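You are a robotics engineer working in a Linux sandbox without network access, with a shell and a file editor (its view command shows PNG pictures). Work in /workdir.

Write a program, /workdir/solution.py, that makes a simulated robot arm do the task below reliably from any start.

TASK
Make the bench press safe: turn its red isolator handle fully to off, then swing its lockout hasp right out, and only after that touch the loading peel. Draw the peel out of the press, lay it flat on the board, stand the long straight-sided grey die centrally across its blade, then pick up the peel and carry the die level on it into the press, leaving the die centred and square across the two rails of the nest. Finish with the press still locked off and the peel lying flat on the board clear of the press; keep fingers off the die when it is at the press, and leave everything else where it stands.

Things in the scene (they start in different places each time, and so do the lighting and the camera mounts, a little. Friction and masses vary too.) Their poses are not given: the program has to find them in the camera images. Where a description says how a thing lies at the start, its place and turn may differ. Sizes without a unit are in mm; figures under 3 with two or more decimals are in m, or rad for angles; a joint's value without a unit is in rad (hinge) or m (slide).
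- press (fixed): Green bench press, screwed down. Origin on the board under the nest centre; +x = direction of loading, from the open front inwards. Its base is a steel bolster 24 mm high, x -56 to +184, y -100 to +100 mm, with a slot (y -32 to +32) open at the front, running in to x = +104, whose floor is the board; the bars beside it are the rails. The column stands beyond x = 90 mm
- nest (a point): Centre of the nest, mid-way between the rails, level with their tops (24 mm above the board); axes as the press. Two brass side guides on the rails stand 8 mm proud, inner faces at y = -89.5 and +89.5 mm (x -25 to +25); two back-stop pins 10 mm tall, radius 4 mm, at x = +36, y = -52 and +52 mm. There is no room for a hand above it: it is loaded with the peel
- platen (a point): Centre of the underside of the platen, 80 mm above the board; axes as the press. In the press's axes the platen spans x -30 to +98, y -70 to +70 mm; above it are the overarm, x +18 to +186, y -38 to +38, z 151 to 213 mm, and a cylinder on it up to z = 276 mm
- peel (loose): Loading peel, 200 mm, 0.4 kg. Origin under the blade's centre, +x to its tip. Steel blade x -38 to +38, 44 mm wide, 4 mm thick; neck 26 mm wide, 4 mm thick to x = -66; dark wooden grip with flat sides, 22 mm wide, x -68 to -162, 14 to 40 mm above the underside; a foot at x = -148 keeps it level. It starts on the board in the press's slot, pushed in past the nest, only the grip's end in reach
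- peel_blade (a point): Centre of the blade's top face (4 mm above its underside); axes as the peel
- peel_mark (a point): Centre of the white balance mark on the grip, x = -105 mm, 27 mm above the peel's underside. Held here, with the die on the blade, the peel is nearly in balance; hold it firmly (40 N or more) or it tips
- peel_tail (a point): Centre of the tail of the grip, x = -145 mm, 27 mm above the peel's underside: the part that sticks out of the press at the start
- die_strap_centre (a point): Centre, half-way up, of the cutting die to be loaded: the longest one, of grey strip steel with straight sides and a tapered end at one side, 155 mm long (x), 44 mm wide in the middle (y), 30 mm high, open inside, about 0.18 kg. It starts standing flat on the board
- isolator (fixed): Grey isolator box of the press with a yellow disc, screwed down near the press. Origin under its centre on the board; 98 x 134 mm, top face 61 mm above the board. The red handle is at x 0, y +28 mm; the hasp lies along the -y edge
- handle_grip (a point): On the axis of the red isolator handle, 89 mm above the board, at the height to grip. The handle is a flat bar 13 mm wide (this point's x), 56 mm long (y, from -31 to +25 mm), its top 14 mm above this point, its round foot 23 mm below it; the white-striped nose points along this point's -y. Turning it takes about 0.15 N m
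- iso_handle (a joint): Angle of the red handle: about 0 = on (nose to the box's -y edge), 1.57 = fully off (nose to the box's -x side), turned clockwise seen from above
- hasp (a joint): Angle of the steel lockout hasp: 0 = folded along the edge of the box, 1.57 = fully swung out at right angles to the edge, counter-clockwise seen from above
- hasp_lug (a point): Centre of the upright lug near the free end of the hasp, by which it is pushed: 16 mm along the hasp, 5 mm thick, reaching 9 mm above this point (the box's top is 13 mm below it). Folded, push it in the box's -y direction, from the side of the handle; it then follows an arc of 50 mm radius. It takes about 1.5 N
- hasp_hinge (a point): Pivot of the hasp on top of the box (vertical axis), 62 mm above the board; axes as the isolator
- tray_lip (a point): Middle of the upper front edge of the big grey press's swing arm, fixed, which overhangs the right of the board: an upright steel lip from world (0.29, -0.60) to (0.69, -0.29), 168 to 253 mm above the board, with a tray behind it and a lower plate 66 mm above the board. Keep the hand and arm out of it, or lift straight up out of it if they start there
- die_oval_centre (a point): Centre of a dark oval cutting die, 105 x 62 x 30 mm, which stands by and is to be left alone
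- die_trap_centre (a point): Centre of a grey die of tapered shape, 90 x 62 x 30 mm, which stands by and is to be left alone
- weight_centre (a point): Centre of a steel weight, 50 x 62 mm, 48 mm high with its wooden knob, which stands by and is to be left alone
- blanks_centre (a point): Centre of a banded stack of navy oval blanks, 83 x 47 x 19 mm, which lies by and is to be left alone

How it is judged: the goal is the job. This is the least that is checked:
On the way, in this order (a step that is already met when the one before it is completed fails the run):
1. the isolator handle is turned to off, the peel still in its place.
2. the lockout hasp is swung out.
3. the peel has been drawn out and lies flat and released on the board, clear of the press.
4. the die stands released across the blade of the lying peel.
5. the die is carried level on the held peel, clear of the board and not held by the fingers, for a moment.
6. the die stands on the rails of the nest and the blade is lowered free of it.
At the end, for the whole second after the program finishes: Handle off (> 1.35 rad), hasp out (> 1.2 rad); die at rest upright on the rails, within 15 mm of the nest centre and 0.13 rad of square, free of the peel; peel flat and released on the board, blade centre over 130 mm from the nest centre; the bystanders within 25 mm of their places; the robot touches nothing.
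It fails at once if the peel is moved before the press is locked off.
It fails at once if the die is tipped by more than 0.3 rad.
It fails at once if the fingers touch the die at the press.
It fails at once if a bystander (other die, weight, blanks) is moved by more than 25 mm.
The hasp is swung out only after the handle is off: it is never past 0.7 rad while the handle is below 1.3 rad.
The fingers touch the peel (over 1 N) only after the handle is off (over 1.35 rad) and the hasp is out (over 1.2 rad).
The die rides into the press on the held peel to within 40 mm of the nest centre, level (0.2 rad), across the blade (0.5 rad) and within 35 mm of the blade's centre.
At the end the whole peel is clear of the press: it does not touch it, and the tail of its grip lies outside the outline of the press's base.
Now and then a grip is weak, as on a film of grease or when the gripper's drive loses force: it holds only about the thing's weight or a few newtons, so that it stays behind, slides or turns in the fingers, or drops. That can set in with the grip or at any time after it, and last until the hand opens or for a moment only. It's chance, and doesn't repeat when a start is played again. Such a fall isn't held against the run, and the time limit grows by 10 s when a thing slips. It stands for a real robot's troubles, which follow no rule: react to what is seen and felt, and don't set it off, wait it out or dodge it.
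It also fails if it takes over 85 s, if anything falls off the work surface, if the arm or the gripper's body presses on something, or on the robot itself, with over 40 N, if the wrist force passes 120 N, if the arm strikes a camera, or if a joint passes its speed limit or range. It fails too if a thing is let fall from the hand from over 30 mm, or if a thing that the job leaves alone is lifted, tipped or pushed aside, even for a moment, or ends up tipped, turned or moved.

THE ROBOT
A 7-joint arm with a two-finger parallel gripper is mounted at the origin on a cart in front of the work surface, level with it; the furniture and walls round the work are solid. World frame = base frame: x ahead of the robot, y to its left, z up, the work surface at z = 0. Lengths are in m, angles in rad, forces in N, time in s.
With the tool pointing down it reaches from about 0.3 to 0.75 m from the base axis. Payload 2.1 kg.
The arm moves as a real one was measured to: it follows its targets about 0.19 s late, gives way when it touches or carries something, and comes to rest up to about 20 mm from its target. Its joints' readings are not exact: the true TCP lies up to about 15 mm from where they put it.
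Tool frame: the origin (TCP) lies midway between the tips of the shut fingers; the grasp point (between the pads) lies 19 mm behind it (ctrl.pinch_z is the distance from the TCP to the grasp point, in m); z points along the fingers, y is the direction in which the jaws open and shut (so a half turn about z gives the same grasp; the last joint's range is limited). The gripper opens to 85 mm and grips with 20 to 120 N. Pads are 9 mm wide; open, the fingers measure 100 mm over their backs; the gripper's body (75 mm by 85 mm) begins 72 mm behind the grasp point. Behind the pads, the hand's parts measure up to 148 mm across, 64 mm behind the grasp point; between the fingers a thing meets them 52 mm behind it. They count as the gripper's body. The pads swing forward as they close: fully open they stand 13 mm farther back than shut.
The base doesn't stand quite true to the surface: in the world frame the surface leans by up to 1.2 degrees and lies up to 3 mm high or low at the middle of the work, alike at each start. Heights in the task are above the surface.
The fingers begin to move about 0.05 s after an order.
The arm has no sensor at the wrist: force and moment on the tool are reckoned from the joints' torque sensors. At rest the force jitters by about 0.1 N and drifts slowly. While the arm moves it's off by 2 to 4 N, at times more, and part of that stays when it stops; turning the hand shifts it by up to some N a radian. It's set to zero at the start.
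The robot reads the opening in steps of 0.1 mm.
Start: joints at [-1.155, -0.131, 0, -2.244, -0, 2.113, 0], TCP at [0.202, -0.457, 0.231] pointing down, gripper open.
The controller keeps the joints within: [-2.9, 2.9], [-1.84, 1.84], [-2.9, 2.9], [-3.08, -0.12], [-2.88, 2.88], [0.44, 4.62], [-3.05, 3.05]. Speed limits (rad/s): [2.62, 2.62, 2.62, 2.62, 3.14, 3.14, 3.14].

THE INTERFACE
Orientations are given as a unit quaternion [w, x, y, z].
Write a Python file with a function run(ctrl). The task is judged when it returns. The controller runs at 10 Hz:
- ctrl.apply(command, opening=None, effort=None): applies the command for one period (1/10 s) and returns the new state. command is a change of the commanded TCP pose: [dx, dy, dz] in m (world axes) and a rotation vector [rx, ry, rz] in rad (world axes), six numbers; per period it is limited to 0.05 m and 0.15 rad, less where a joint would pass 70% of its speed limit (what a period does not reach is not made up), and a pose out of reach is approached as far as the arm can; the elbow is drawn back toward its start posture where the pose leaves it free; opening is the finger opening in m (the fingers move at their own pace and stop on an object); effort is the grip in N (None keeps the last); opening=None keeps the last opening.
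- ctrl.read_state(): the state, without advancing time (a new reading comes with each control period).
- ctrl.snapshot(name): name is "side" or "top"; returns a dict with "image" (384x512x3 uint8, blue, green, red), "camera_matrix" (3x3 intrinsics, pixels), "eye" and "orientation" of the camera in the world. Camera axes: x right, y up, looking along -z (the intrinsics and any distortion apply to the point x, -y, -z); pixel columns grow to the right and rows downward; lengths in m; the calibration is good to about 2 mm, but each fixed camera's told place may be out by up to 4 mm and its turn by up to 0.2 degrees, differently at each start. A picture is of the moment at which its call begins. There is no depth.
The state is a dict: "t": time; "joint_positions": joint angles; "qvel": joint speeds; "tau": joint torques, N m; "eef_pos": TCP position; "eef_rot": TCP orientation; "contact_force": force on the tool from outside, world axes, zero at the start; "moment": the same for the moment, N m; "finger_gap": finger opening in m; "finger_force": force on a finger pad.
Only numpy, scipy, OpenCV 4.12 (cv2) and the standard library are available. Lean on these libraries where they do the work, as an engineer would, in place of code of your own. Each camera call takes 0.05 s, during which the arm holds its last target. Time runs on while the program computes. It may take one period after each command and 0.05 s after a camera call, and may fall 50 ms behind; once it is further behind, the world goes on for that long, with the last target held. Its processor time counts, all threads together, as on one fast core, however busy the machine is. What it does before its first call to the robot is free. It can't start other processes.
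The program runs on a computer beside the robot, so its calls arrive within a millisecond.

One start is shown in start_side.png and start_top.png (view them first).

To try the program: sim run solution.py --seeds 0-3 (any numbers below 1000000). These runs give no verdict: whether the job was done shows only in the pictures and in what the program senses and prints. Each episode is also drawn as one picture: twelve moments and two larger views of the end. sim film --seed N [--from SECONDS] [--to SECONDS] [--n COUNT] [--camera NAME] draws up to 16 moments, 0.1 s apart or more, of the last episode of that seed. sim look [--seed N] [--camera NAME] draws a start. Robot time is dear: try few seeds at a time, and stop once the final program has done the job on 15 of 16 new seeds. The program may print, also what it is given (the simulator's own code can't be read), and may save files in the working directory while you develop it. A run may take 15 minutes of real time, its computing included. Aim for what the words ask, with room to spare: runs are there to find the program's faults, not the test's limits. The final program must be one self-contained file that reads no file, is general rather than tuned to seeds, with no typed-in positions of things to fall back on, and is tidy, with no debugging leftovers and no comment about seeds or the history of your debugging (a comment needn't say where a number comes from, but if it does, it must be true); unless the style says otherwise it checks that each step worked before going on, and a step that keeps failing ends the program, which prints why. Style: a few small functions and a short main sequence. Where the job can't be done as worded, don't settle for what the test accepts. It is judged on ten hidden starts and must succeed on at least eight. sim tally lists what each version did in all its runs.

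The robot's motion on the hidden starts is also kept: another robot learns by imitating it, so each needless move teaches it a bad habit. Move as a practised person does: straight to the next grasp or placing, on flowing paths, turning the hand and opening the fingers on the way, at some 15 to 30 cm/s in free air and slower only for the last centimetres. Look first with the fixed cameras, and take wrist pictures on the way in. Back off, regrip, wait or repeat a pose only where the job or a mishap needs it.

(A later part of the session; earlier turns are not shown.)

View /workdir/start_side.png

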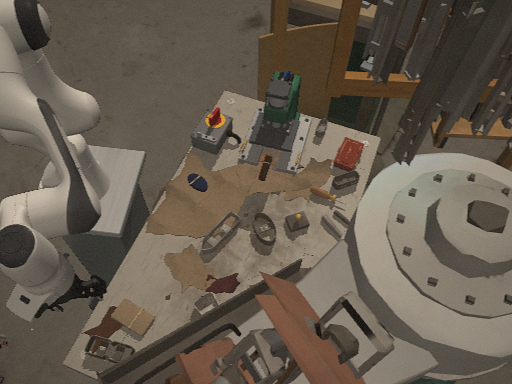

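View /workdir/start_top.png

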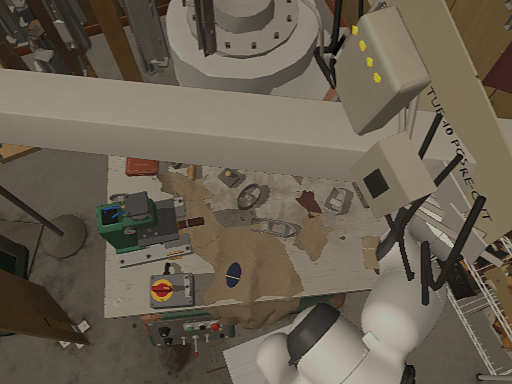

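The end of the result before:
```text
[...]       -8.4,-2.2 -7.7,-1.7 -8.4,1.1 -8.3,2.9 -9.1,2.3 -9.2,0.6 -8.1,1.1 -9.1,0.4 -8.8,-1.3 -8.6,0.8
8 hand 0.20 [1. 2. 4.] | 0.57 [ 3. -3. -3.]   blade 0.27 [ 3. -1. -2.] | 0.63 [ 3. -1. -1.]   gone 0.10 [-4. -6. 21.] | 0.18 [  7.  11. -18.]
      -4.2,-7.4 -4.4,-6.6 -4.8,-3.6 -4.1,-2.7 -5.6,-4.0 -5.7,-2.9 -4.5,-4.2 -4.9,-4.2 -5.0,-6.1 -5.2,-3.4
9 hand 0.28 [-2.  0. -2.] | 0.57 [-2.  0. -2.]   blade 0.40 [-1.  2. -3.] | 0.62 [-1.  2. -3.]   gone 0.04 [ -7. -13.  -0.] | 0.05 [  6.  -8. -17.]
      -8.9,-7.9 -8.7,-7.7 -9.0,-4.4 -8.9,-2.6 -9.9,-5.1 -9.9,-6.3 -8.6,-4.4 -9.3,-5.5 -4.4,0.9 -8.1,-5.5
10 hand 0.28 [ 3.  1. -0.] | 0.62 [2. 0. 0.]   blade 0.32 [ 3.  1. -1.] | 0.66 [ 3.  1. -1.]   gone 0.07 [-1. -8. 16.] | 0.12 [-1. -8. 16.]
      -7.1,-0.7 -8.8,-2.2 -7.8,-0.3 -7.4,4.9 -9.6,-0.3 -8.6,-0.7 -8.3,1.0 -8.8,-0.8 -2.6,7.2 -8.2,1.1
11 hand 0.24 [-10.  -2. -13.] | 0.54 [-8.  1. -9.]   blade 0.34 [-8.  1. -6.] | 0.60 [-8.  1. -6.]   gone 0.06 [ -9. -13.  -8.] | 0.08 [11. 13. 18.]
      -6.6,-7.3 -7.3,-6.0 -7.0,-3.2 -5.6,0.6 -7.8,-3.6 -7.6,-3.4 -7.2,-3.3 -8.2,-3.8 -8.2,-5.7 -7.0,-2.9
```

```bash
cd /workdir && cat -n solution.py | sed -n 1,400p
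```

```bash
cd /workdir && cat -n solution.py | sed -n 400,800p; cat dev/mk.py; cat dev/t8.py; cat dev/truth.py
```

```text
     1	"""Lock off the bench press, then load the long die into its nest with the peel.
     2	
     3	A pose is (x, y, z, yaw) in the board frame: the world frame, levelled with the board.
     4	Things and the hand are both located in the side camera, so that its errors cancel; the
     5	hand's height is found by touch. The hand's jaws open at right angles to its yaw.
     6	"""
     7	from collections import Counter, deque, namedtuple
     8	from types import SimpleNamespace
     9	
    10	import cv2
    11	import numpy as np
    12	from scipy.spatial import cKDTree
    13	from scipy.spatial.transform import Rotation
    14	
    15	MM = 1e-3
    16	QUARTER = np.pi / 2
    17	PERIOD = 0.1
    18	FAST, CARRY, NEAR, CREEP, TURN = 0.28, 0.18, 0.10, 0.03, 1.3    # m/s; TURN in rad/s
    19	TRIES = 4
    20	
    21	# The lean of the board in the world frame, measured by stereo on its markings.
    22	LEAN, BOARD_RISE = Rotation.from_rotvec([0.008, 0.016, 0]), np.array([0, 0, 0.007])
    23	WORK_AREA = (0.25, 0.80), (-0.42, 0.42)
    24	LIP_POINT, LIP_NORMAL = np.array([0.69, -0.29]), np.array([-0.612, 0.790])
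    25	
    26	
    27	class Failure(Exception):
    28	    """The job cannot go on."""
    29	
    30	
    31	# ---------------------------------------------------------------- geometry
    32	
    33	def mm(x=0, y=0, z=0, yaw=0):
    34	    """A pose whose lengths are given in millimetres."""
    35	    return np.array([x * MM, y * MM, z * MM, yaw])
    36	
    37	
    38	def place(points, poses):
    39	    """Points (n, 3) of a thing, as they lie when it is at a pose or at each of many."""
    40	    x, y, z, yaw = np.moveaxis(np.asarray(poses)[..., None], -2, 0)
    41	    cos, sin = np.cos(yaw), np.sin(yaw)
    42	    px, py, pz = np.transpose(points)
    43	    return np.stack([x + cos * px - sin * py, y + sin * px + cos * py, z + pz], -1)
    44	
    45	
    46	def compose(frame, poses):
    47	    """A pose (or each of many) given in `frame`, as it lies in the frame's own surroundings."""
    48	    flat = np.reshape(poses, (-1, 4))
    49	    return np.c_[place(flat[:, :3], frame), frame[3] + flat[:, 3]].reshape(np.shape(poses))
    50	
    51	
    52	def inverse(pose):
    53	    return compose(mm(yaw=-pose[3]), -pose * [1, 1, 1, 0])
    54	
    55	
    56	def relative(frame, pose):
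    57	    return compose(inverse(frame), pose)
    58	
    59	
    60	def at_height(pose, z):
    61	    return np.array([pose[0], pose[1], z, pose[3]])
    62	
    63	
    64	def wrap(angle, period=2 * np.pi):
    65	    return (angle + period / 2) % period - period / 2
    66	
    67	
    68	def grid(*axes):
    69	    return np.stack(np.meshgrid(*axes, indexing="ij"), -1).reshape(-1, len(axes))
    70	
    71	
    72	def ellipse(rx, ry, centre=(0, 0), sides=16):
    73	    angles = np.linspace(0, 2 * np.pi, sides + 1)
    74	    return np.c_[rx * np.cos(angles), ry * np.sin(angles)] + centre
    75	
    76	
    77	def rectangle(x0, x1, half_width):
    78	    return [(x0, -half_width), (x1, -half_width), (x1, half_width), (x0, half_width),
    79	            (x0, -half_width)]
    80	
    81	
    82	def prism(outline, bottom, top):
    83	    return np.array([(x, y, z) for x, y in outline for z in (bottom, top)]) * MM
    84	
    85	
    86	def trace(line, z=0, step=6):
    87	    """Evenly spaced points along a polyline given in mm, and its right-hand normals."""
    88	    points, normals = [], []
    89	    for a, b in zip(np.array(line, float), np.array(line[1:], float)):
    90	        length = np.linalg.norm(b - a)
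    91	        count = max(1, round(length / step))
    92	        points += [(*(a + (b - a) * (i + 0.5) / count), z) for i in range(count)]
    93	        normals += [((b - a)[1] / length, (a - b)[0] / length, 0)] * count
    94	    return np.array(points) * MM, np.array(normals)
    95	
    96	
    97	def outline_of(line, pose):
    98	    return place(trace(line)[0], pose)
    99	
   100	
   101	# ---------------------------------------------------------------- what things look like
   102	
   103	# A colour channel is expected to be higher at each `inside` point than at its two `flanks`.
   104	Probes = namedtuple("Probes", "channel scale inside flanks")
   105	
   106	
   107	def stripe(channel, scale, line, z, reach):
   108	    points, normals = trace(line, z)
   109	    return Probes(channel, scale, points, [points + side * reach * MM * normals for side in (-1, 1)])
   110	
   111	
   112	def patches(channel, scale, outlines, z, reach=2.5):
   113	    points, normals = map(np.vstack, zip(*[trace(outline, z) for outline in outlines]))
   114	    return Probes(channel, scale, points - reach * MM * normals, [points + reach * MM * normals])
   115	
   116	
   117	def knob(channel, scale, z, reach, weight):
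   118	    around = prism(ellipse(reach, reach, sides=8)[1:], z, z)[::2]
   119	    return Probes(channel, scale, np.tile([0, 0, z * MM], (weight, 1)), [np.tile(p, (weight, 1)) for p in around])
   120	
   121	
   122	def spots(channel, scale, centres, radius, z):
   123	    return patches(channel, scale, [ellipse(radius, radius, centre, 8) for centre in centres], z)
   124	
   125	
   126	DIE_OUTLINE = [(-71, -21), (44, -21), (60, -14), (76, 0), (60, 14), (44, 21), (-71, 21),
   127	               (-76.5, 15), (-76.5, -15), (-71, -21)]
   128	DIE_WALLS = [prism(np.vstack([ellipse(1.2, 1.2, a, 4), ellipse(1.2, 1.2, b, 4)]), 0, 24)
   129	             for a, b in zip(DIE_OUTLINE, DIE_OUTLINE[1:])]
   130	PEEL_GRIP = [prism(rectangle(-161.5, -77.5, 10.7), 18, 40)]       # the part that looks dark
   131	PLATEN = prism(rectangle(-30, 98, 70), 80, 92)
   132	RAIL_TOP, FOOT_TOP = 0.024, 0.0655      # the fingertips find their height on the handle's round foot
   133	BOLSTER_FRONT = [(0, 100), (-56, 100), (-56, 32), (104, 32), (104, -32), (-56, -32), (-56, -100),
   134	                 (0, -100)]
   135	
   136	PRESS = [spots("dark", 1.0, grid([-45, 85, 170], [-85, 85]), 5.5, 25),
   137	         stripe("yellow", 0.7, [(-25, 92), (25, 92)], 31, 6),
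   138	         stripe("yellow", 0.7, [(-25, -92), (25, -92)], 31, 6)]
   139	# The isolator's origin is taken on the axis of its handle.
   140	ISOLATOR = [patches("yellow", 1.5, [ellipse(34, 34)], 62),
   141	            spots("dark", 0.4, [(-40, 30), (40, 30), (-40, -86)], 4, 61),
   142	            spots("dark", 0.6, [(33, -76), (5.5, -78)], 4, 65)]
   143	HANDLE = [prism(rectangle(-6.5, 6.5, 28), 66, 103) - [0, 3 * MM, 0], prism(ellipse(20, 20), 62, 66)]
   144	HASP = [spots("dark", 0.6, [(-27.5, 0)], 4, 65), stripe("light", 0.3, [(-20, 0), (-8, 0)], 65, 12),
   145	        stripe("light", 0.3, [(-44, 0), (-34, 0)], 65, 12)]
   146	PEEL = [stripe("red", 0.3, [(-158, 0), (-110, 0)], 36, 18), stripe("red", 0.3, [(-100, 0), (-80, 0)], 36, 18),
   147	        patches("dark", 0.5, [rectangle(-162, -108, 11)], 36),
   148	        stripe("light", 0.5, [(-105, -9), (-105, 9), (-105, -9)], 40, 6)]
   149	DIE = [stripe("dark", 0.3, DIE_OUTLINE, 15, 8),
   150	       stripe("blue", 0.15, [(-29, -15), (-29, 15)], 20, 19),
   151	       stripe("blue", 0.15, [(29, -15), (29, 15)], 20, 19)]
   152	BYSTANDERS = [([stripe("dark", 0.5, ellipse(51, 30), 15, 8)], ellipse(53, 31)),
   153	              ([patches("blue", 0.6, [ellipse(41, 23)], 15)], ellipse(42, 24)),
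   154	              ([patches("dark", 0.4, [rectangle(-25, 25, 31)], 12, 6), knob("yellow", 0.4, 42, 16, 40)],
   155	               ellipse(38, 38))]
   156	
   157	HINGE = mm(33, -76)
   158	ISOLATOR_OUTLINE = [(-49, 39), (-49, -95), (33, -140), (49, -95), (49, 39)]     # with its hasp out
   159	
   160	
   161	def hand_solids(gap):
   162	    """Convex pieces of the black hand, and of the wrist that hides some of it (tool frame)."""
   163	    def link(a, b, radius, half_width):
   164	        return prism(np.vstack([ellipse(radius, radius, end, 8) for end in (a, b)]),
   165	                     -half_width, half_width)[:, [2, 0, 1]]
   166	
   167	    inner, outer = np.array([13.2, -120.1]), np.array([30.6, -126.1])
   168	    spread = gap / MM / 2 - 5.7
   169	    knuckle = inner + [spread, np.sqrt(57.5 ** 2 - spread ** 2)]
   170	    heel = knuckle + [18, -6.5]
   171	    span = np.linalg.norm(heel - outer)
   172	    swing = np.arctan2(*(heel - outer)[::-1]) - np.arccos((31.7 ** 2 + span ** 2 - 47.6 ** 2) / (63.4 * span))
   173	    elbow = outer + 31.7 * np.array([np.cos(swing), np.sin(swing)])
   174	    finger = [link(inner, knuckle, 5, 15.5), link(outer, elbow, 6.3, 4), link(elbow, heel, 6.3, 11.7),
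   175	              link(heel, knuckle, 4.6, 8.3), link(knuckle, knuckle + [0, 37], 3.4, 6)]
   176	    body = [prism(ellipse(36.6, 36.6), -189, -151),
   177	            np.vstack([prism(rectangle(-20, 20, 14.6), -151, -106), prism(rectangle(-11.5, 11.5, 39), -151, -123)])]
   178	    wrist = [prism(ellipse(43, 43, sides=24), -242, -201.4),
   179	             place(prism(rectangle(0, 85, 25), -232, -207), mm(yaw=QUARTER / 2))]
   180	    return body + finger + [piece * [1, -1, 1] for piece in finger], wrist
   181	
   182	
   183	# ---------------------------------------------------------------- vision
   184	
   185	class View:
   186	    """One camera picture, as colour channels that depend little on the lighting."""
   187	
   188	    def __init__(self, shot):
   189	        self.eye = LEAN.inv().apply(shot["eye"]) - BOARD_RISE
   190	        axes = (LEAN.inv() * Rotation.from_quat(np.roll(shot["orientation"], -1))).as_matrix()
   191	        self.matrix = shot["camera_matrix"] @ (axes * [1, -1, -1]).T
   192	        blue, green, red = cv2.split(np.log(shot["image"].astype(np.float32) + 10))
   193	        light = (blue + green + red) / 3
   194	        self.channels = {"light": light, "dark": -light, "red": red - green, "blue": blue - red,
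   195	                         "yellow": np.minimum(red, green) - blue}
   196	
   197	    def pixels(self, points):
   198	        rays = (points - self.eye) @ self.matrix.T
   199	        return (rays[..., :2] / rays[..., 2:]).astype(np.float32)
   200	
   201	    def on_level(self, pixels, z):
   202	        rays = np.c_[pixels, np.ones(len(pixels))] @ np.linalg.inv(self.matrix).T
   203	        return self.eye + rays * (z - self.eye[2]) / rays[:, 2:]
   204	
   205	    def sample(self, channel, points):
   206	        return cv2.remap(self.channels[channel], self.pixels(points), None, cv2.INTER_LINEAR,
   207	                         borderMode=cv2.BORDER_REPLICATE)
   208	
   209	    def silhouette(self, channel, scale, solids, pose, level, covers=(), zoom=4):
   210	        """Probes along the outline of convex solids, in the frame `pose` and `level` above it."""
   211	        corners = self.pixels(np.vstack(solids))
   212	        origin = np.floor(corners.min(0)) - 4
   213	        mask = np.zeros(((np.ptp(corners, axis=0) + 10) * zoom).astype(int)[::-1], np.uint8)
   214	        for group, value in (solids, 255), (covers, 0):
   215	            for solid in group:
   216	                hull = cv2.convexHull(np.int32((self.pixels(solid) - origin) * zoom * 16))
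   217	                cv2.fillConvexPoly(mask, hull, value, shift=4)
   218	        rim = np.vstack(cv2.findContours(mask, cv2.RETR_LIST, cv2.CHAIN_APPROX_NONE)[0])[::zoom, 0]
   219	        blurred = cv2.GaussianBlur(np.float32(mask), (0, 0), zoom / 2)
   220	        inward = np.stack(np.gradient(blurred)[::-1], -1)[rim[:, 1], rim[:, 0]]
   221	        inward /= np.linalg.norm(inward, axis=1, keepdims=True) + 1e-6
   222	        inside, outside = (place(self.on_level(rim / zoom + origin + side * inward, pose[2] + level), inverse(pose))
   223	                           for side in (0.7, -0.9))
   224	        return Probes(channel, scale, inside, [outside])
   225	
   226	
   227	def match(seen, poses):
   228	    """How well a thing fits at each pose, from 0 to 1. `seen` pairs views with their probes."""
   229	    scores = []
   230	    for view, (channel, scale, inside, flanks) in seen:
   231	        around = np.max([view.sample(channel, place(flank, poses)) for flank in flanks], axis=0)
   232	        scores.append(np.tanh(np.maximum(view.sample(channel, place(inside, poses)) - around, 0) / scale))
   233	    return np.hstack(scores).mean(1)
   234	
   235	
   236	def pairs(views, model):
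   237	    return [(view, probes) for view in views for probes in model]
   238	
   239	
   240	def refine(seen, pose, step=mm(2, 2, 0, 0.03), reach=2, levels=4):
   241	    """The best fit near `pose`, on ever finer grids. Returns its score and pose."""
   242	    pivot = np.vstack([probes.inside for _, probes in seen]).mean(0)
   243	    for _ in range(levels):
   244	        counts = np.where(step, reach, 0)
   245	        shifts = grid(*[np.arange(-n, n + 1) for n in counts]) * step
   246	        shifts[:, :3] += pivot - place([pivot], shifts * [0, 0, 0, 1])[:, 0]
   247	        poses = compose(pose, shifts)
   248	        scores = match(seen, poses)
   249	        pose, step, reach = poses[scores.argmax()], step / 2, 1
   250	    return scores.max(), pose
   251	
   252	
   253	def scan(views, model, area=WORK_AREA, z=0, taken=(), cell=0.004):
   254	    """Search an area for a thing, away from the poses `taken`. Returns the best score and pose."""
   255	    half = int(max(np.linalg.norm(probes.inside[:, :2], axis=1).max() for probes in model) / cell) + 6
   256	    xs, ys = (np.arange(low - half * cell, high + half * cell, cell) for low, high in area)
   257	    maps = []
   258	    for probes in model:
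   259	        points = grid(xs, ys, [z + probes.inside[0, 2]]).reshape(len(xs), len(ys), 3)
   260	        plans = [view.sample(probes.channel, points) for view in views]
   261	        maps.append(sum(np.tanh(cv2.morphologyEx(plan, cv2.MORPH_TOPHAT, np.ones((21, 21))) / probes.scale)
   262	                        for plan in plans))
   263	    centres = grid(xs[half:-half], ys[half:-half]).reshape(len(xs) - 2 * half, -1, 2)
   264	    free = np.ones(centres.shape[:2], np.uint8)
   265	    for pose in taken:
   266	        free[np.linalg.norm(centres - pose[:2], axis=2) < 0.055] = 0
   267	    found = []
   268	    for yaw in np.arange(0, 2 * np.pi, 0.1):
   269	        response = 0
   270	        for plan, (_, _, inside, flanks) in zip(maps, model):
   271	            kernel = np.zeros((2 * half + 1,) * 2, np.float32)
   272	            for points, weight in [(inside, 1)] + [(flank, -1 / len(flanks)) for flank in flanks]:
   273	                cells = np.rint(place(points, mm(yaw=yaw))[:, :2] / cell).astype(int) + half
   274	                np.add.at(kernel, tuple(cells.T), weight)
   275	            response = response + cv2.matchTemplate(plan, kernel, cv2.TM_CCORR)
   276	        _, peak, _, (j, i) = cv2.minMaxLoc(response, free)
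   277	        found.append((peak, *centres[i, j], z, wrap(yaw)))
   278	    fits = [refine(pairs(views, model), np.array(hit[1:]), levels=2) for hit in sorted(found)[-8:]]
   279	    return max(fits, key=lambda fit: fit[0])
   280	
   281	
   282	def sharpen(views, model, solids, pose, level):
   283	    """Refine a pose on a dark thing's exact outline and its model's other colours."""
   284	    placed = [place(solid, pose) for solid in solids]
   285	    outlines = [(view, view.silhouette("dark", 0.6, placed, pose, level)) for view in views]
   286	    colours = pairs(views, [probes for probes in model if probes.channel != "dark"])
   287	    return refine(outlines + colours, pose, mm(1.5, 1.5, 0, 0.015))[1]
   288	
   289	
   290	def handle_angle(views, isolator):
   291	    def fit(angle):
   292	        solids = [place(solid, isolator - mm(yaw=angle)) for solid in HANDLE]
   293	        return match([(view, view.silhouette("red", 1, solids, isolator, 0.08)) for view in views], [isolator])[0]
   294	
   295	    return max(np.arange(0, 1.6, 0.04), key=fit)
   296	
   297	
   298	def hasp_angle(views, isolator):
   299	    angles = np.arange(0, 1.6, 0.02)
   300	    poses = compose(isolator, HINGE) + np.outer(angles, mm(yaw=1))
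   301	    return angles[match(pairs(views, HASP), poses).argmax()]
   302	
   303	
   304	def find(name, views, model, least, **where):
   305	    score, pose = scan(views, model, **where)
   306	    if score < least:
   307	        raise Failure(f"cannot see the {name}")
   308	    return pose
   309	
   310	
   311	def survey(ctrl):
   312	    """Locate everything in both cameras, moving the top one into line with the side one."""
   313	    views = side, top = View(ctrl.snapshot("side")), View(ctrl.snapshot("top"))
   314	    rough = find("press", views, PRESS, 0.15)
   315	    press, from_top = (refine(pairs([view], PRESS), rough, reach=4)[1] for view in views)
   316	    top_shift = (press - from_top)[:3]
   317	    top.eye += top_shift
   318	    isolator = refine(pairs(views, ISOLATOR), find("isolator", views, ISOLATOR, 0.25))[1]
   319	    peel = sharpen(views, PEEL, PEEL_GRIP, find("peel", views, PEEL, 0.3), 0.03)
   320	    die = sharpen(views, DIE, DIE_WALLS, find("die", views, DIE, 0.2), 0.012)
   321	    fixtures = [*compose(isolator, [mm(), mm(0, -60)]), *compose(press, grid([0, 0.07, 0.14], [-0.08, 0, 0.08], [0], [0]))]
   322	    taken = [*fixtures, compose(peel, mm(-105)), die]
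   323	    clutter = [outline_of(ISOLATOR_OUTLINE, isolator)]
   324	    for model, outline in BYSTANDERS:
   325	        taken.append(scan([side], model, taken=taken)[1])
   326	        clutter.append(outline_of(outline, taken[-1]))
   327	    return SimpleNamespace(press=press, isolator=isolator, peel=peel, die=die, clutter=np.vstack(clutter),
   328	                           handle=handle_angle(views, isolator), hasp=hasp_angle(views, isolator),
   329	                           fixtures=fixtures, top_shift=top_shift, first_view=side)
   330	
   331	
   332	def spot_peel(view, expected):
   333	    """The peel's pose, if it is seen near where it should be."""
   334	    score, pose = refine(pairs([view], PEEL), expected, mm(3, 3, 0, 0.06), reach=(10, 3, 0, 2), levels=2)
   335	    print("  peel", score, relative(expected, sharpen([view], PEEL, PEEL_GRIP, pose, 0.03)))
   336	    return sharpen([view], PEEL, PEEL_GRIP, pose, 0.03) if score > 0.33 else None
   337	
   338	
   339	def spot_die(view, expected):
   340	    """The die's pose, if it is seen clearly near where it should be. Shadows can hide it."""
   341	    score, pose = refine(pairs([view], DIE), expected, mm(3, 3, 0, 0.05), reach=4, levels=2)
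   342	    print("  die", score, relative(expected, sharpen([view], DIE, DIE_WALLS, pose, 0.012)))
   343	    return sharpen([view], DIE, DIE_WALLS, pose, 0.012) if score > 0.4 else None
   344	
   345	
   346	def spot_seated_die(view, scene):
   347	    """The die's pose, if it is seen on the rails, where the platen hides its back."""
   348	    def fit(guess):
   349	        walls = [place(wall, guess) for wall in DIE_WALLS]
   350	        outline = view.silhouette("dark", 0.4, walls, guess, 0.012, [place(PLATEN, scene.press)])
   351	        return *refine([(view, outline)], guess, mm(2, 2, 0, 0.03), reach=(4, 6, 0, 4)), outline
   352	
   353	    guesses = compose(scene.press, grid([0, -0.02, -0.04], [0], [RAIL_TOP], [-QUARTER, QUARTER]))
   354	    score, pose, outline = max(map(fit, guesses), key=lambda hit: hit[0])
   355	    when_empty = match([(scene.first_view, outline)], [pose])[0]
   356	    print("  seated", score, when_empty, askew(scene.press, pose))
   357	    return pose if score > max(0.3, when_empty + 0.12) else None
   358	
   359	
   360	def peel_pitch(view, peel):
   361	    """How far the peel, held at its mark and meant to be level at this pose, has tipped."""
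   362	    def fit(pitch):
   363	        pivot = mm(-105, 0, 27)[:3]
   364	        grip = place(Rotation.from_rotvec([0, pitch, 0]).apply(PEEL_GRIP[0] - pivot) + pivot, peel)
   365	        outline = view.silhouette("dark", 0.6, [grip], peel, 0.03)
   366	        tail = outline.inside[:, 0] < -0.145
   367	        probes = outline._replace(inside=outline.inside[tail], flanks=[outline.flanks[0][tail]])
   368	        return refine([(view, probes)], peel, mm(0, 1), reach=3, levels=1)[0]
   369	
   370	    return max(np.arange(-0.3, 0.31, 0.03), key=fit)
   371	
   372	
   373	# ---------------------------------------------------------------- the arm
   374	
   375	# How far the joints' drag leaves the hand off its path (radial, across, up), fitted to free motion:
   376	# by its direction of travel, and by its travel in one period.
   377	DRY_DRAG = np.array([[-4.5, 0, 4.5], [0, -1, 0], [1, 0, -0.5]]) * MM
   378	VISCOUS_DRAG = np.array([[-0.5, 0, 0], [0, 0, 0], [0.45, 0, -0.6]])
   379	
   380	
   381	class Arm:
   382	    """Steers the hand along smoothed straight lines, making up for its sag and its reading error."""
   383	
   384	    def __init__(self, ctrl):
   385	        self.ctrl, self.state = ctrl, ctrl.read_state()
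   386	        self.error = np.zeros(4)        # true pose minus read pose
   387	        self.due = np.zeros(6)          # the reading (pose, then tilt) that the commands should have led to
   388	        self.sent = self.aim = self.due = self.reading()
   389	        self.sag, self.heading = np.zeros(6), np.zeros(3)
   390	        self.anchored = False           # while the hand is held in place, giving way is not sag
   391	        self.forces = deque([self.state["contact_force"]] * 6, maxlen=6)
   392	        self.opening, self.effort = self.gap, 40
   393	        self.halt()
   394	        self.home = self.goal
   395	
   396	    def rotation(self):
   397	        return LEAN.inv() * Rotation.from_quat(np.roll(self.state["eef_rot"], -1))
   398	
   399	    def reading(self):
   400	        axes = self.rotation().as_matrix()
```

```text
   400	        axes = self.rotation().as_matrix()
   401	        yaw = self.due[3] + wrap(np.arctan2(axes[1, 0], axes[0, 0]) - self.due[3])
   402	        return np.r_[LEAN.inv().apply(self.state["eef_pos"]) - BOARD_RISE, yaw, axes[1, 2], -axes[0, 2]]
   403	
   404	    @property
   405	    def pose(self):
   406	        return self.reading()[:4] + self.error
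   407	
   408	    @property
   409	    def gap(self):
   410	        return self.state["finger_gap"]
   411	
   412	    def halt(self):
   413	        """Stop where the hand is."""
   414	        self.goal = self.pose
   415	        self.recent = deque([self.goal - self.error] * 4, maxlen=4)
   416	
   417	    def drag(self, target, travel):
   418	        self.heading += travel / 0.004
   419	        self.heading /= max(1, np.linalg.norm(self.heading))
   420	        axes = Rotation.from_rotvec([0, 0, np.arctan2(target[1], target[0])]).as_matrix()
   421	        return np.r_[axes @ (DRY_DRAG @ axes.T @ self.heading + VISCOUS_DRAG @ axes.T @ travel), 0, 0, 0]
   422	
   423	    def step(self, goal):
   424	        """Run one control period."""
   425	        previous, then = np.mean(self.recent, 0), self.state["t"]
   426	        self.recent.append(goal - self.error)
   427	        target = np.mean(self.recent, 0)
   428	        aim = np.r_[target, 0, 0] - self.sag
   429	        command = aim - self.drag(target, (target - previous)[:3])
   430	        old, new = (Rotation.from_rotvec([*c[4:], 0]) * Rotation.from_rotvec([0, 0, c[3]]) for c in (self.sent, command))
   431	        change = LEAN.apply([(command - self.sent)[:3], (new * old.inv()).as_rotvec()]).ravel()
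   432	        self.state = self.ctrl.apply(change, opening=self.opening, effort=self.effort)
   433	        self.due = self.due + (self.aim - self.due) * (1 - np.exp((then - self.state["t"]) / 0.133))
   434	        self.goal, self.aim, self.sent = goal, aim, command
   435	        self.forces.append(self.state["contact_force"])
   436	        if not self.anchored:
   437	            self.sag += 0.3 * (self.reading() - self.due - self.sag)
   438	
   439	    def move(self, goal, speed, within=None, until=lambda: False):
   440	        """Head for `goal`; flow on into the next move, or first get `within` reach of it.
   441	
   442	        Returns False if `until` cut the move short.
   443	        """
   444	        way = goal - self.goal
   445	        count = max(1, round(max(np.linalg.norm(way[:3]) / speed, abs(way[3]) / TURN) / PERIOD + 0.3))
   446	        for index, pose in enumerate([*np.linspace(self.goal, goal, count + 1)[1:], *[goal] * 10]):
   447	            if index >= count and (within is None or np.linalg.norm((self.pose - goal) * [1, 1, 1, 0.06]) < within):
   448	                break
   449	            self.step(pose)
   450	            if until():
   451	                self.halt()
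   452	                return False
   453	        return True
   454	
   455	    def rise(self, z, within=0.02):
   456	        self.anchored = False
   457	        self.move(at_height(self.goal, z), CARRY, within)
   458	
   459	    def bumped(self):
   460	        change = self.forces[-1] - self.forces[0]
   461	        return change[2] > 9 or np.linalg.norm(change[:2]) > 14
   462	
   463	    def descend(self, goal, within=0.004):
   464	        """Go down to `goal`. False if something is in the way."""
   465	        return self.move(goal, NEAR, within, self.bumped)
   466	
   467	    def touch_down(self, goal, margin):
   468	        """Go down until something is felt. True if that is within `margin` of `goal`."""
   469	        if not self.descend(goal + mm(z=margin / MM), within=0.012):
   470	            return False
   471	        free, sag = np.median(self.forces, 0)[2], self.sag[2]
   472	        touched = not self.move(goal - mm(z=margin / MM), CREEP, 0.002, lambda: self.forces[-1][2] > free + 5)
   473	        self.sag[2], self.anchored = sag, True
   474	        return touched
   475	
   476	    def grip(self, width, effort):
   477	        """Close the fingers. True if they stop on something of this width."""
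   478	        self.opening, self.effort, self.anchored = 0, effort, True
   479	        for _ in range(10):
   480	            before = self.gap
   481	            self.step(self.goal)
   482	            if before - self.gap < 0.5 * MM and self.gap < width + 5 * MM:
   483	                break
   484	        return self.holds(width)
   485	
   486	    def holds(self, width):
   487	        return width - 8 * MM < self.gap < width + 2 * MM       # the pads give by some millimetres
   488	
   489	    def release(self, opening):
   490	        self.opening = opening
   491	        for _ in range(8):
   492	            self.step(self.goal)
   493	            if self.gap > opening - 8 * MM:
   494	                break
   495	
   496	    def look(self, reach=4):
   497	        """Take a side picture, and correct the hand's position by its outline there."""
   498	        view, pose, turn = View(self.ctrl.snapshot("side")), self.pose, self.rotation()
   499	        solids, covers = ([turn.apply(piece) + pose[:3] for piece in group] for group in hand_solids(self.gap))
   500	        outline = view.silhouette("dark", 1.2, solids, pose, 0.07, covers)
   501	        score, seen = refine([(view, outline)], pose, mm(1.5, 1.5), reach)
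   502	        if score > 0.25:
   503	            self.error = self.error + seen - pose
   504	        return view
   505	
   506	    def feel_height(self, z, view):
   507	        """The fingertips rest at height z: slide the hand's position along the camera's line of sight."""
   508	        sight = self.pose[:3] + [0, 0, 0.07] - view.eye
   509	        self.error = self.error + np.append(sight / sight[2] * (z - self.pose[2]), 0)
   510	        self.halt()
   511	
   512	
   513	# ---------------------------------------------------------------- planning
   514	
   515	TAIL, MARK = mm(-141, 0, 7), mm(-105, 0, 7)     # the hand's poses on the peel
   516	GRIP_WIDTH, DIE_WIDTH, HANDLE_WIDTH = 22 * MM, 44 * MM, 13 * MM
   517	PAST_NEST, DOOR = mm(-85), mm(-120)     # the peel with its tip clear of the platen, and of the bolster
   518	ASIDE = mm(-275, 150)                   # the hand where it does not hide the nest
   519	LOW, LOADING, HIGH, OVER = 0.010, 0.035, 0.056, 0.065
   520	
   521	# Footprints with room for the fingers, as discs (x, y, radius).
   522	PEEL_DISCS = np.array([(18, 0, 30), (-18, 0, 30), (-55, 0, 22), (-80, 0, 22), (-105, 0, 30), (-125, 0, 24),
   523	                       (-143, 0, 30)]) * MM
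   524	DIE_DISCS = np.array([(x, 0, 32) for x in (-56, -28, 0, 28, 56)]) * MM
   525	FINGER_DISCS = np.array([(0, -37, 7), (0, 37, 7)]) * MM
   526	LOADED_DISCS = np.vstack([PEEL_DISCS, DIE_DISCS[:, [1, 0, 2]]])
   527	
   528	
   529	def clearance(obstacles, discs, poses):
   530	    distances = cKDTree(obstacles[:, :2]).query(place(discs, poses)[..., :2])[0]
   531	    return (distances - discs[:, 2]).min(-1)
   532	
   533	
   534	def resting_place(press, obstacles, discs):
   535	    """A roomy place for the peel, well clear of the press but near the line of the slot."""
   536	    local = grid(-np.arange(0.16, 0.24, 0.01), np.arange(-0.12, 0.121, 0.01), [0], np.arange(-0.8, 0.81, 0.1))
   537	    poses = compose(press, local)
   538	    room = np.minimum(clearance(np.vstack([obstacles, outline_of(BOLSTER_FRONT, press)]), discs, poses), 0.02)
   539	    detour = np.linalg.norm((local - DOOR) * [1, 1, 0, 0.15], axis=1)
   540	    best = np.argmax(10 * room - detour)
   541	    if room[best] < 0:
   542	        raise Failure("there is no room to lay the peel down")
   543	    return poses[best]
   544	
   545	
   546	def carry_height(obstacles, discs, path, low):
   547	    """Low where the way is clear, else high enough to pass over everything."""
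   548	    poses = np.vstack([np.linspace(a, b, 25) for a, b in zip(path, path[1:])])
   549	    return low if clearance(obstacles, discs, poses).min() > 0.005 else HIGH
   550	
   551	
   552	def die_grasp(die, obstacles, now, then):
   553	    """The hand's pose on the die: central and with little turning from yaw `now` to yaw `then`,
   554	    unless the fingers need room or the bulge of the wrist would come near the big press's lip."""
   555	    def cost(grasp):
   556	        hand = compose(die, grasp)
   557	        bulge = place(np.array([(88, -28, 0), (88, 28, 0)]) * MM, hand - mm(yaw=QUARTER / 2))
   558	        cramped = (max(0.012 - ((bulge[:, :2] - LIP_POINT) @ LIP_NORMAL).min(), 0)
   559	                   + max(0.003 - clearance(obstacles, FINGER_DISCS, hand), 0))
   560	        return abs(hand[3] - now) + abs(hand[3] - then) + 300 * abs(grasp[0]) + 2000 * cramped
   561	
   562	    grasps = grid([0, -0.024, 0.024], [0], [0.006], np.arange(-2, 3) * np.pi)
   563	    return min(grasps[abs(die[3] + grasps[:, 3] - np.arctan2(die[1], die[0])) < 2.9], key=cost)
   564	
   565	
   566	def askew(frame, die):
   567	    """How the die stands relative to being centred across the peel or the nest."""
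   568	    x, y, _, yaw = relative(frame, die)
   569	    return np.array([x, y, 0, wrap(yaw - QUARTER, np.pi)])
   570	
   571	
   572	def first_of(*poses):
   573	    return next((pose for pose in poses if pose is not None), None)
   574	
   575	
   576	def near(offset, limits):
   577	    return np.all(np.abs(offset) <= limits)
   578	
   579	
   580	def on_rails(scene):
   581	    return scene.die[2] > RAIL_TOP / 2
   582	
   583	
   584	def on_blade(scene):
   585	    return not on_rails(scene) and near(askew(scene.peel, scene.die), mm(55, 45, 0, QUARTER))
   586	
   587	
   588	def in_slot(scene, peel):
   589	    return relative(scene.press, peel)[0] > DOOR[0]
   590	
   591	
   592	def in_the_way(scene):
   593	    """Outlines of what stands on the board, with room for the fingers beside the die."""
   594	    if on_rails(scene) or on_blade(scene):
   595	        return scene.clutter
   596	    return np.vstack([scene.clutter, outline_of(DIE_OUTLINE, scene.die), outline_of(ellipse(8, 40), scene.die)])
   597	
   598	
   599	# ---------------------------------------------------------------- handling
   600	
   601	def pick_up(arm, thing, grasp, width, effort):
   602	    """Go over a thing, down, and grip it. Returns how it is held, or None after letting go again."""
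   603	    goal = compose(thing, grasp)
   604	    arm.opening = width + 0.024
   605	    if np.linalg.norm((arm.goal - goal)[:2]) > 0.003:
   606	        arm.move(at_height(goal, OVER), FAST, within=0.015)
   607	        arm.look()
   608	    if arm.descend(goal) and arm.grip(width, effort):
   609	        return compose(grasp, relative(goal, arm.pose) * [1, 0, 1, 0])      # the jaws centre and square it
   610	    let_go(arm, width)
   611	    return None
   612	
   613	
   614	def carry(arm, held, width, path, speed=CARRY):
   615	    """Take a held thing along a path of (pose, height, within). False as soon as it is lost or snags."""
   616	    def trouble():
   617	        return not arm.holds(width) or arm.bumped()
   618	
   619	    arm.anchored = False
   620	    return all(arm.move(compose(at_height(pose, height), held), speed, within, trouble)
   621	               for pose, height, within in path)
   622	
   623	
   624	def carried(arm, held):
   625	    return compose(arm.pose, inverse(held))
   626	
   627	
   628	def let_go(arm, width):
   629	    arm.release(width + 0.022)
   630	    arm.rise(OVER)
   631	
   632	
   633	def put_down(arm, goal, held, width):
   634	    """Set a held thing down at `goal` and let go. Returns where it was felt to land, or None."""
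   635	    landed = arm.gap > 2 * MM and arm.touch_down(compose(goal, held), 0.008) and arm.holds(width)
   636	    pose = carried(arm, held)
   637	    print("  landed", landed, relative(goal, pose))
   638	    let_go(arm, width)
   639	    return at_height(pose, goal[2]) if landed and abs(pose[2] - goal[2]) < 0.007 else None
   640	
   641	
   642	def lay_peel_aside(arm, scene, held):
   643	    """Take the held peel out of the press, lay it on the board and check that it lies there."""
   644	    peel, obstacles = compose(arm.goal, inverse(held)), in_the_way(scene)
   645	    rest = resting_place(scene.press, obstacles, PEEL_DISCS if on_rails(scene) else LOADED_DISCS)
   646	    past, door = compose(scene.press, [PAST_NEST, DOOR]) if in_slot(scene, peel) else (peel, peel)
   647	    if relative(past, peel)[0] < 0:
   648	        past = peel
   649	    height = carry_height(obstacles, PEEL_DISCS, [past, door, rest], LOW)
   650	    path = [(peel, LOW, None), (past, LOW, None if height == LOW else 0.015), (door, height, None), (rest, height, 0.015)]
   651	    if not carry(arm, held, GRIP_WIDTH, path):
   652	        rest = at_height(carried(arm, held), 0)
   653	    landed, view = put_down(arm, rest, held, GRIP_WIDTH), arm.look()
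   654	    seen = spot_peel(view, rest)
   655	    if seen is None:
   656	        scene.peel = spot_peel(view, at_height(peel, 0))        # it may have stayed behind
   657	    elif landed is not None and near(compose(seen, TAIL) - compose(landed, TAIL), mm(7, 7, 7, 0.12)):
   658	        scene.peel = landed         # the hand hides too much of it to improve on what was felt
   659	    else:
   660	        scene.peel = seen
   661	
   662	
   663	def peel_is_level(arm, held):
   664	    """True if the peel is firmly held and, in one of two pictures, has neither tipped nor slid."""
   665	    for _ in range(2):
   666	        view, peel = arm.look(), carried(arm, held)
   667	        print("  pitch", peel_pitch(view, peel), arm.state["finger_force"])
   668	        if arm.state["finger_force"] > 20 and abs(peel_pitch(view, peel)) < 0.14 and spot_peel(view, peel) is not None:
   669	            return True
   670	        arm.step(arm.goal)
   671	    return False
   672	
   673	
   674	# ---------------------------------------------------------------- the steps
   675	# Each checks its outcome and records it in the scene. A pose of None means "lost from sight".
   676	
   677	def turn_handle(arm, scene):
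   678	    off = at_height(scene.isolator, 0.070)
   679	    on = off + mm(yaw=QUARTER - scene.handle)
   680	
   681	    def at_the_stop():
   682	        return arm.pose[3] < off[3] + 0.1 and abs(arm.state["qvel"][6]) < 0.1
   683	
   684	    arm.opening = 0.032
   685	    arm.move(at_height(on, 0.14), FAST, within=0.08)
   686	    arm.look(reach=15)
   687	    arm.move(at_height(on, 0.14), FAST, within=0.015)
   688	    view, turned = arm.look(), False
   689	    if arm.touch_down(at_height(on, FOOT_TOP), 0.018):
   690	        arm.feel_height(FOOT_TOP, view)
   691	        arm.anchored = False
   692	        arm.move(on, NEAR, within=0.005)
   693	        if arm.grip(HANDLE_WIDTH, 70):
   694	            arm.move(off - mm(yaw=0.1), NEAR, within=0, until=at_the_stop)
   695	            turned = at_the_stop() and arm.holds(HANDLE_WIDTH)
   696	    arm.release(max(0.034, arm.gap + 0.01))
   697	    arm.rise(0.122, within=0.012)
   698	    scene.handle = QUARTER if turned else handle_angle([arm.look()], scene.isolator)
   699	
   700	
   701	def swing_hasp(arm, scene):
   702	    def pusher(angle, z=0.070):
   703	        return at_height(compose(compose(scene.isolator, HINGE) + mm(yaw=angle), mm(-50, 10)), z)
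   704	
   705	    start, end = max(scene.hasp - 0.3, -0.25), QUARTER + 0.08
   706	    arm.opening = 0
   707	    arm.move(pusher(start, 0.115), CARRY, within=0.015)
   708	    arm.look()
   709	    if arm.descend(pusher(start), within=0.006):
   710	        for angle in np.linspace(start, end, int((end - start) / 0.11) + 1)[1:]:
   711	            arm.move(pusher(angle), NEAR)
   712	        arm.move(arm.goal, NEAR, within=0.005)
   713	    arm.rise(0.110)
   714	    arm.opening = GRIP_WIDTH + 0.024
   715	    arm.move(at_height(compose(scene.peel, TAIL), 0.105), FAST, within=0.02)    # from here the hasp is in view
   716	    scene.hasp = hasp_angle([arm.look()], scene.isolator)
   717	
   718	
   719	def draw_peel(arm, scene):
   720	    loaded = on_blade(scene)
   721	    held = pick_up(arm, scene.peel, MARK if loaded else TAIL, GRIP_WIDTH, 90)
   722	    if held is None:
   723	        scene.peel = None
   724	        return
   725	    lay_peel_aside(arm, scene, held)
   726	    if loaded:
   727	        scene.die = None
   728	
   729	
   730	def stand_die(arm, scene):
   731	    obstacles = np.vstack([scene.clutter, outline_of(rectangle(-162, -66, 11), scene.peel)])
   732	    grasp = die_grasp(scene.die, obstacles, arm.goal[3], scene.peel[3] - QUARTER)
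   733	    across = mm(z=4, yaw=-QUARTER - grasp[3])
   734	    held, landed = pick_up(arm, scene.die, grasp, DIE_WIDTH, 60), None
   735	    if held is not None:
   736	        goal = compose(scene.peel, across)
   737	        height = carry_height(obstacles, DIE_DISCS, [scene.die, goal], 0.025)
   738	        if carry(arm, held, DIE_WIDTH, [(scene.die, height, 0.02), (goal, height, 0.015)], FAST):
   739	            scene.peel = first_of(spot_peel(arm.look(), scene.peel), scene.peel)
   740	            landed = put_down(arm, compose(scene.peel, across), held, DIE_WIDTH)
   741	        else:
   742	            put_down(arm, at_height(carried(arm, held), 0), held, DIE_WIDTH)
   743	    view = arm.look()
   744	    scene.die = first_of(spot_die(view, first_of(landed, scene.die)), landed)
   745	    if landed is not None:
   746	        scene.peel = spot_peel(view, scene.peel)
   747	
   748	
   749	def load_die(arm, scene):
   750	    peel, leeway = scene.peel, mm(15, 4, 0, 0.06)
   751	    held = pick_up(arm, peel, MARK, GRIP_WIDTH, 85)
   752	    if held is None:
   753	        scene.peel = None
   754	        return
   755	    if on_rails(scene):         # it was left off centre: slide the blade under it again
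   756	        under = compose(scene.press, np.clip(askew(scene.press, scene.die), -leeway - mm(45), leeway))
   757	        way_in = [peel] if in_slot(scene, peel) else [peel, compose(scene.press, DOOR)]
   758	        carry(arm, held, GRIP_WIDTH, [(pose, LOW, 0.006) for pose in [*way_in, under]], NEAR)
   759	        peel = under
   760	    aim = np.clip(inverse(askew(peel, scene.die)), -leeway, leeway)
   761	    door, nest = compose(scene.press, [DOOR + aim * [0, 1, 0, 1], aim])
   762	    way_in = [peel] if in_slot(scene, peel) else [peel, door]
   763	    if not (carry(arm, held, GRIP_WIDTH, [(pose, LOADING, 0.018) for pose in way_in]) and peel_is_level(arm, held)):
   764	        carry(arm, held, GRIP_WIDTH, [(peel, LOADING, 0.01)], NEAR)
   765	    elif (carry(arm, held, GRIP_WIDTH, [(nest, LOADING, 0.003)], NEAR) and peel_is_level(arm, held)
   766	          and carry(arm, held, GRIP_WIDTH, [(nest, LOW, 0.005)], NEAR / 2)):
   767	        scene.die = at_height(compose(nest, relative(peel, scene.die)), RAIL_TOP)
   768	        lay_peel_aside(arm, scene, held)
   769	        arm.move(at_height(compose(scene.press, ASIDE), 0.12), FAST, within=0.03)
   770	        scene.die = spot_seated_die(arm.look(), scene)
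   771	        return
   772	    put_down(arm, at_height(carried(arm, held), 0), held, GRIP_WIDTH)
   773	    scene.peel = scene.die = None
   774	
   775	
   776	def look_again(arm, scene):
   777	    """After a mishap, take the arm and its shadow off the board, and find the peel and the die afresh."""
   778	    arm.rise(0.12, within=0.04)
   779	    arm.move(np.append(arm.home[:3], 0), FAST, within=0.05)
   780	    views = side, top = arm.look(), View(arm.ctrl.snapshot("top"))
   781	    top.eye += scene.top_shift
   782	    scene.peel = sharpen(views, PEEL, PEEL_GRIP, find("peel", views, PEEL, 0.3), 0.03)
   783	    scene.die = spot_seated_die(side, scene)
   784	    if scene.die is None:
   785	        scene.die = sharpen(views, DIE, DIE_WALLS, find("die", views, DIE, 0.2, taken=scene.fixtures), 0.012)
   786	        if on_blade(scene):
   787	            scene.die = sharpen(views, DIE, DIE_WALLS, scene.die + mm(z=4), 0.012)
   788	
   789	
   790	def next_step(scene):
   791	    """What the job needs next, or None once it is done."""
   792	    if scene.handle < 1.45:
   793	        return turn_handle
   794	    if scene.hasp < 1.35:
   795	        return swing_hasp
   796	    if scene.peel is None or scene.die is None:
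   797	        return look_again
   798	    clear = relative(scene.press, scene.peel)[0] < -0.142
   799	    if on_rails(scene):
   800	        if not near(askew(scene.press, scene.die), mm(10, 12, 0, 0.09)):
# builds dev/rec.py: the solution plus a recorder
s=open('/workdir/solution.py').read()
s+='''

import pickle as _p, os as _o, sys as _s, traceback as _t
np.set_printoptions(suppress=True,linewidth=200,precision=4)
TOP=%d
_run=run; _L=[]; _A=[]
_look=Arm.look
def _lk(self,*a,**k):
    _A[:]=[self]; e=self.error.copy(); p=self.pose; v=_look(self,*a,**k)
    _L.append(('top',self.ctrl.c.snapshot('top'))) if TOP else 0
    _L.append(('look',self.state['t'],p,e,self.error.copy())); return v
Arm.look=_lk
_step=Arm.step
def _st(self,g):
    _step(self,g); f=_s._getframe(1); n=[]
    while f and f.f_code.co_name!='run': n.append(f.f_code.co_name); f=f.f_back
    _L.append(('step',self.state,g.copy(),self.pose,self.sag.copy(),self.reading(),self.opening,'<'.join(n),self.due.copy(),0,self.anchored))
Arm.step=_st
_sv=survey
def survey(*a):
    s=_sv(*a); _L.append(('scene',dict(vars(s)))); return s
class _C:
    def __init__(s,c): s.c=c; s.apply=c.apply; s.read_state=c.read_state
    def snapshot(s,n):
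        r=s.c.snapshot(n); _L.append(('pic',n,r,s.c.read_state())); return r
def run(ctrl):
    try: _run(_C(ctrl))
    except Exception: print(_t.format_exc())
    _L.append(('end',ctrl.snapshot('side'),ctrl.snapshot('top')))
    print('done at',ctrl.read_state()['t'])
    if _A:
        a=_A[0]; a.rise(.15); a.move(mm(330,-330,200,a.goal[3]-.8),.35,.03); _L.append(('truth',ctrl.snapshot('side'),ctrl.snapshot('top')))
    n=len(_o.listdir('/workdir/logs'))
    while True:
        try: f=open('/workdir/logs/%d.pkl'%n,'xb'); break
        except FileExistsError: n+=1
    _p.dump(_L,f); f.close(); print('log',n)
'''.replace('TOP=%d','TOP=%d'%(len(__import__('sys').argv)>1))
open('/workdir/dev/rec.py','w').write(s)
import sys,pickle,time;sys.path.insert(0,'/workdir')
from solution import *
np.set_printoptions(suppress=True,linewidth=200,precision=3)
def sp(view,exp):
    s,p=refine(pairs([view], DIE), exp, mm(3, 3, 0, 0.05), reach=4, levels=2)
    p=sharpen([view], DIE, DIE_WALLS, p, 0.012)
    o=view.silhouette('dark',.4,[place(w,exp) for w in DIE_WALLS],exp,.012)
    s2,p2=refine([(view,o)]+pairs([view],DIE[1:]),exp,mm(2,2,0,.03),reach=5)
    return '%.2f %s | %.2f %s'%(s,(relative(exp,p)*[1000,1000,0,100])[[0,1,3]].round(),s2,(relative(exp,p2)*[1000,1000,0,100])[[0,1,3]].round())
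for n in [0,1]+list(range(2,12)):
  L=pickle.load(open('/workdir/logs/%s.pkl'%n,'rb'));sc=[e for e in L if e[0]=='scene'][0][1];E=[];done=0
  for e in L:
    if e[0]=='pic': shot=e[2];st=e[3]
    if e[0]=='step':
        last=e
        if 'grip<pick_up<stand_die' in e[7]: held=relative(sc['die'],e[3]);held[1]=0;held[3]=np.round(held[3]/np.pi)*np.pi
        if 'touch_down<put_down<stand' in e[7]: land=compose(e[3],inverse(held))
    if e[0]=='look':
        E.append(e[4][:2]*1000)
        if st['finger_force']>30 and st['finger_gap']>.03: a=sp(View(shot),compose(e[2]+e[4]-e[3],inverse(held)));hov=View(shot)
        if 'put_down<stand_die' in last[7] and not done: done=1;print(n,'hand',a,'  blade',sp(View(shot),at_height(land,.004)),'  gone',sp(hov,sc['die']))
  print('     ',' '.join('%.1f,%.1f'%tuple(x) for x in E[2:12]))
import sys,pickle;sys.path.insert(0,'/workdir')
from solution import *
ims=[]
for n in sys.argv[1].split(','):
  L=pickle.load(open('/workdir/logs/%s.pkl'%n,'rb'));sc=[e for e in L if e[0]=='scene'][0][1];T=[e for e in L if e[0]=='truth'][0]
  row=[]
  for k,shot in enumerate(T[1:]):
    v=View(shot);v.eye+=sc['top_shift']*k;c=v.pixels(place([[-.05,0,.03]],sc['press']))[0].round()
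    im=cv2.resize(shot['image'][int(c[1])-40:int(c[1])+40,int(c[0])-48:int(c[0])+48],None,fx=5,fy=5,interpolation=cv2.INTER_CUBIC)
    im=np.uint8(255*np.clip(im/200.,0,1)**.8)
    for z in(24,54):
      for x,y in[(-22,-77),(-22,77),(-22,0),(-22,40),(-22,-40),(0,77),(22,77)]:
        u=(v.pixels(place([mm(x,y,z)[:3]],sc['press']))[0]-c+[48,40])*5+2;cv2.circle(im,tuple(u.round().astype(int)),1,(0,255,0) if z==24 else (0,0,255),-1)
    cv2.putText(im,n,(5,20),0,.7,(0,255,0),2);row.append(im)
  ims.append(np.hstack(row))
ims+=[ims[0]*0]*(len(ims)%2)
cv2.imwrite('/tmp/a.png',np.vstack([np.hstack(ims[j:j+2]) for j in range(0,len(ims),2)]))
```

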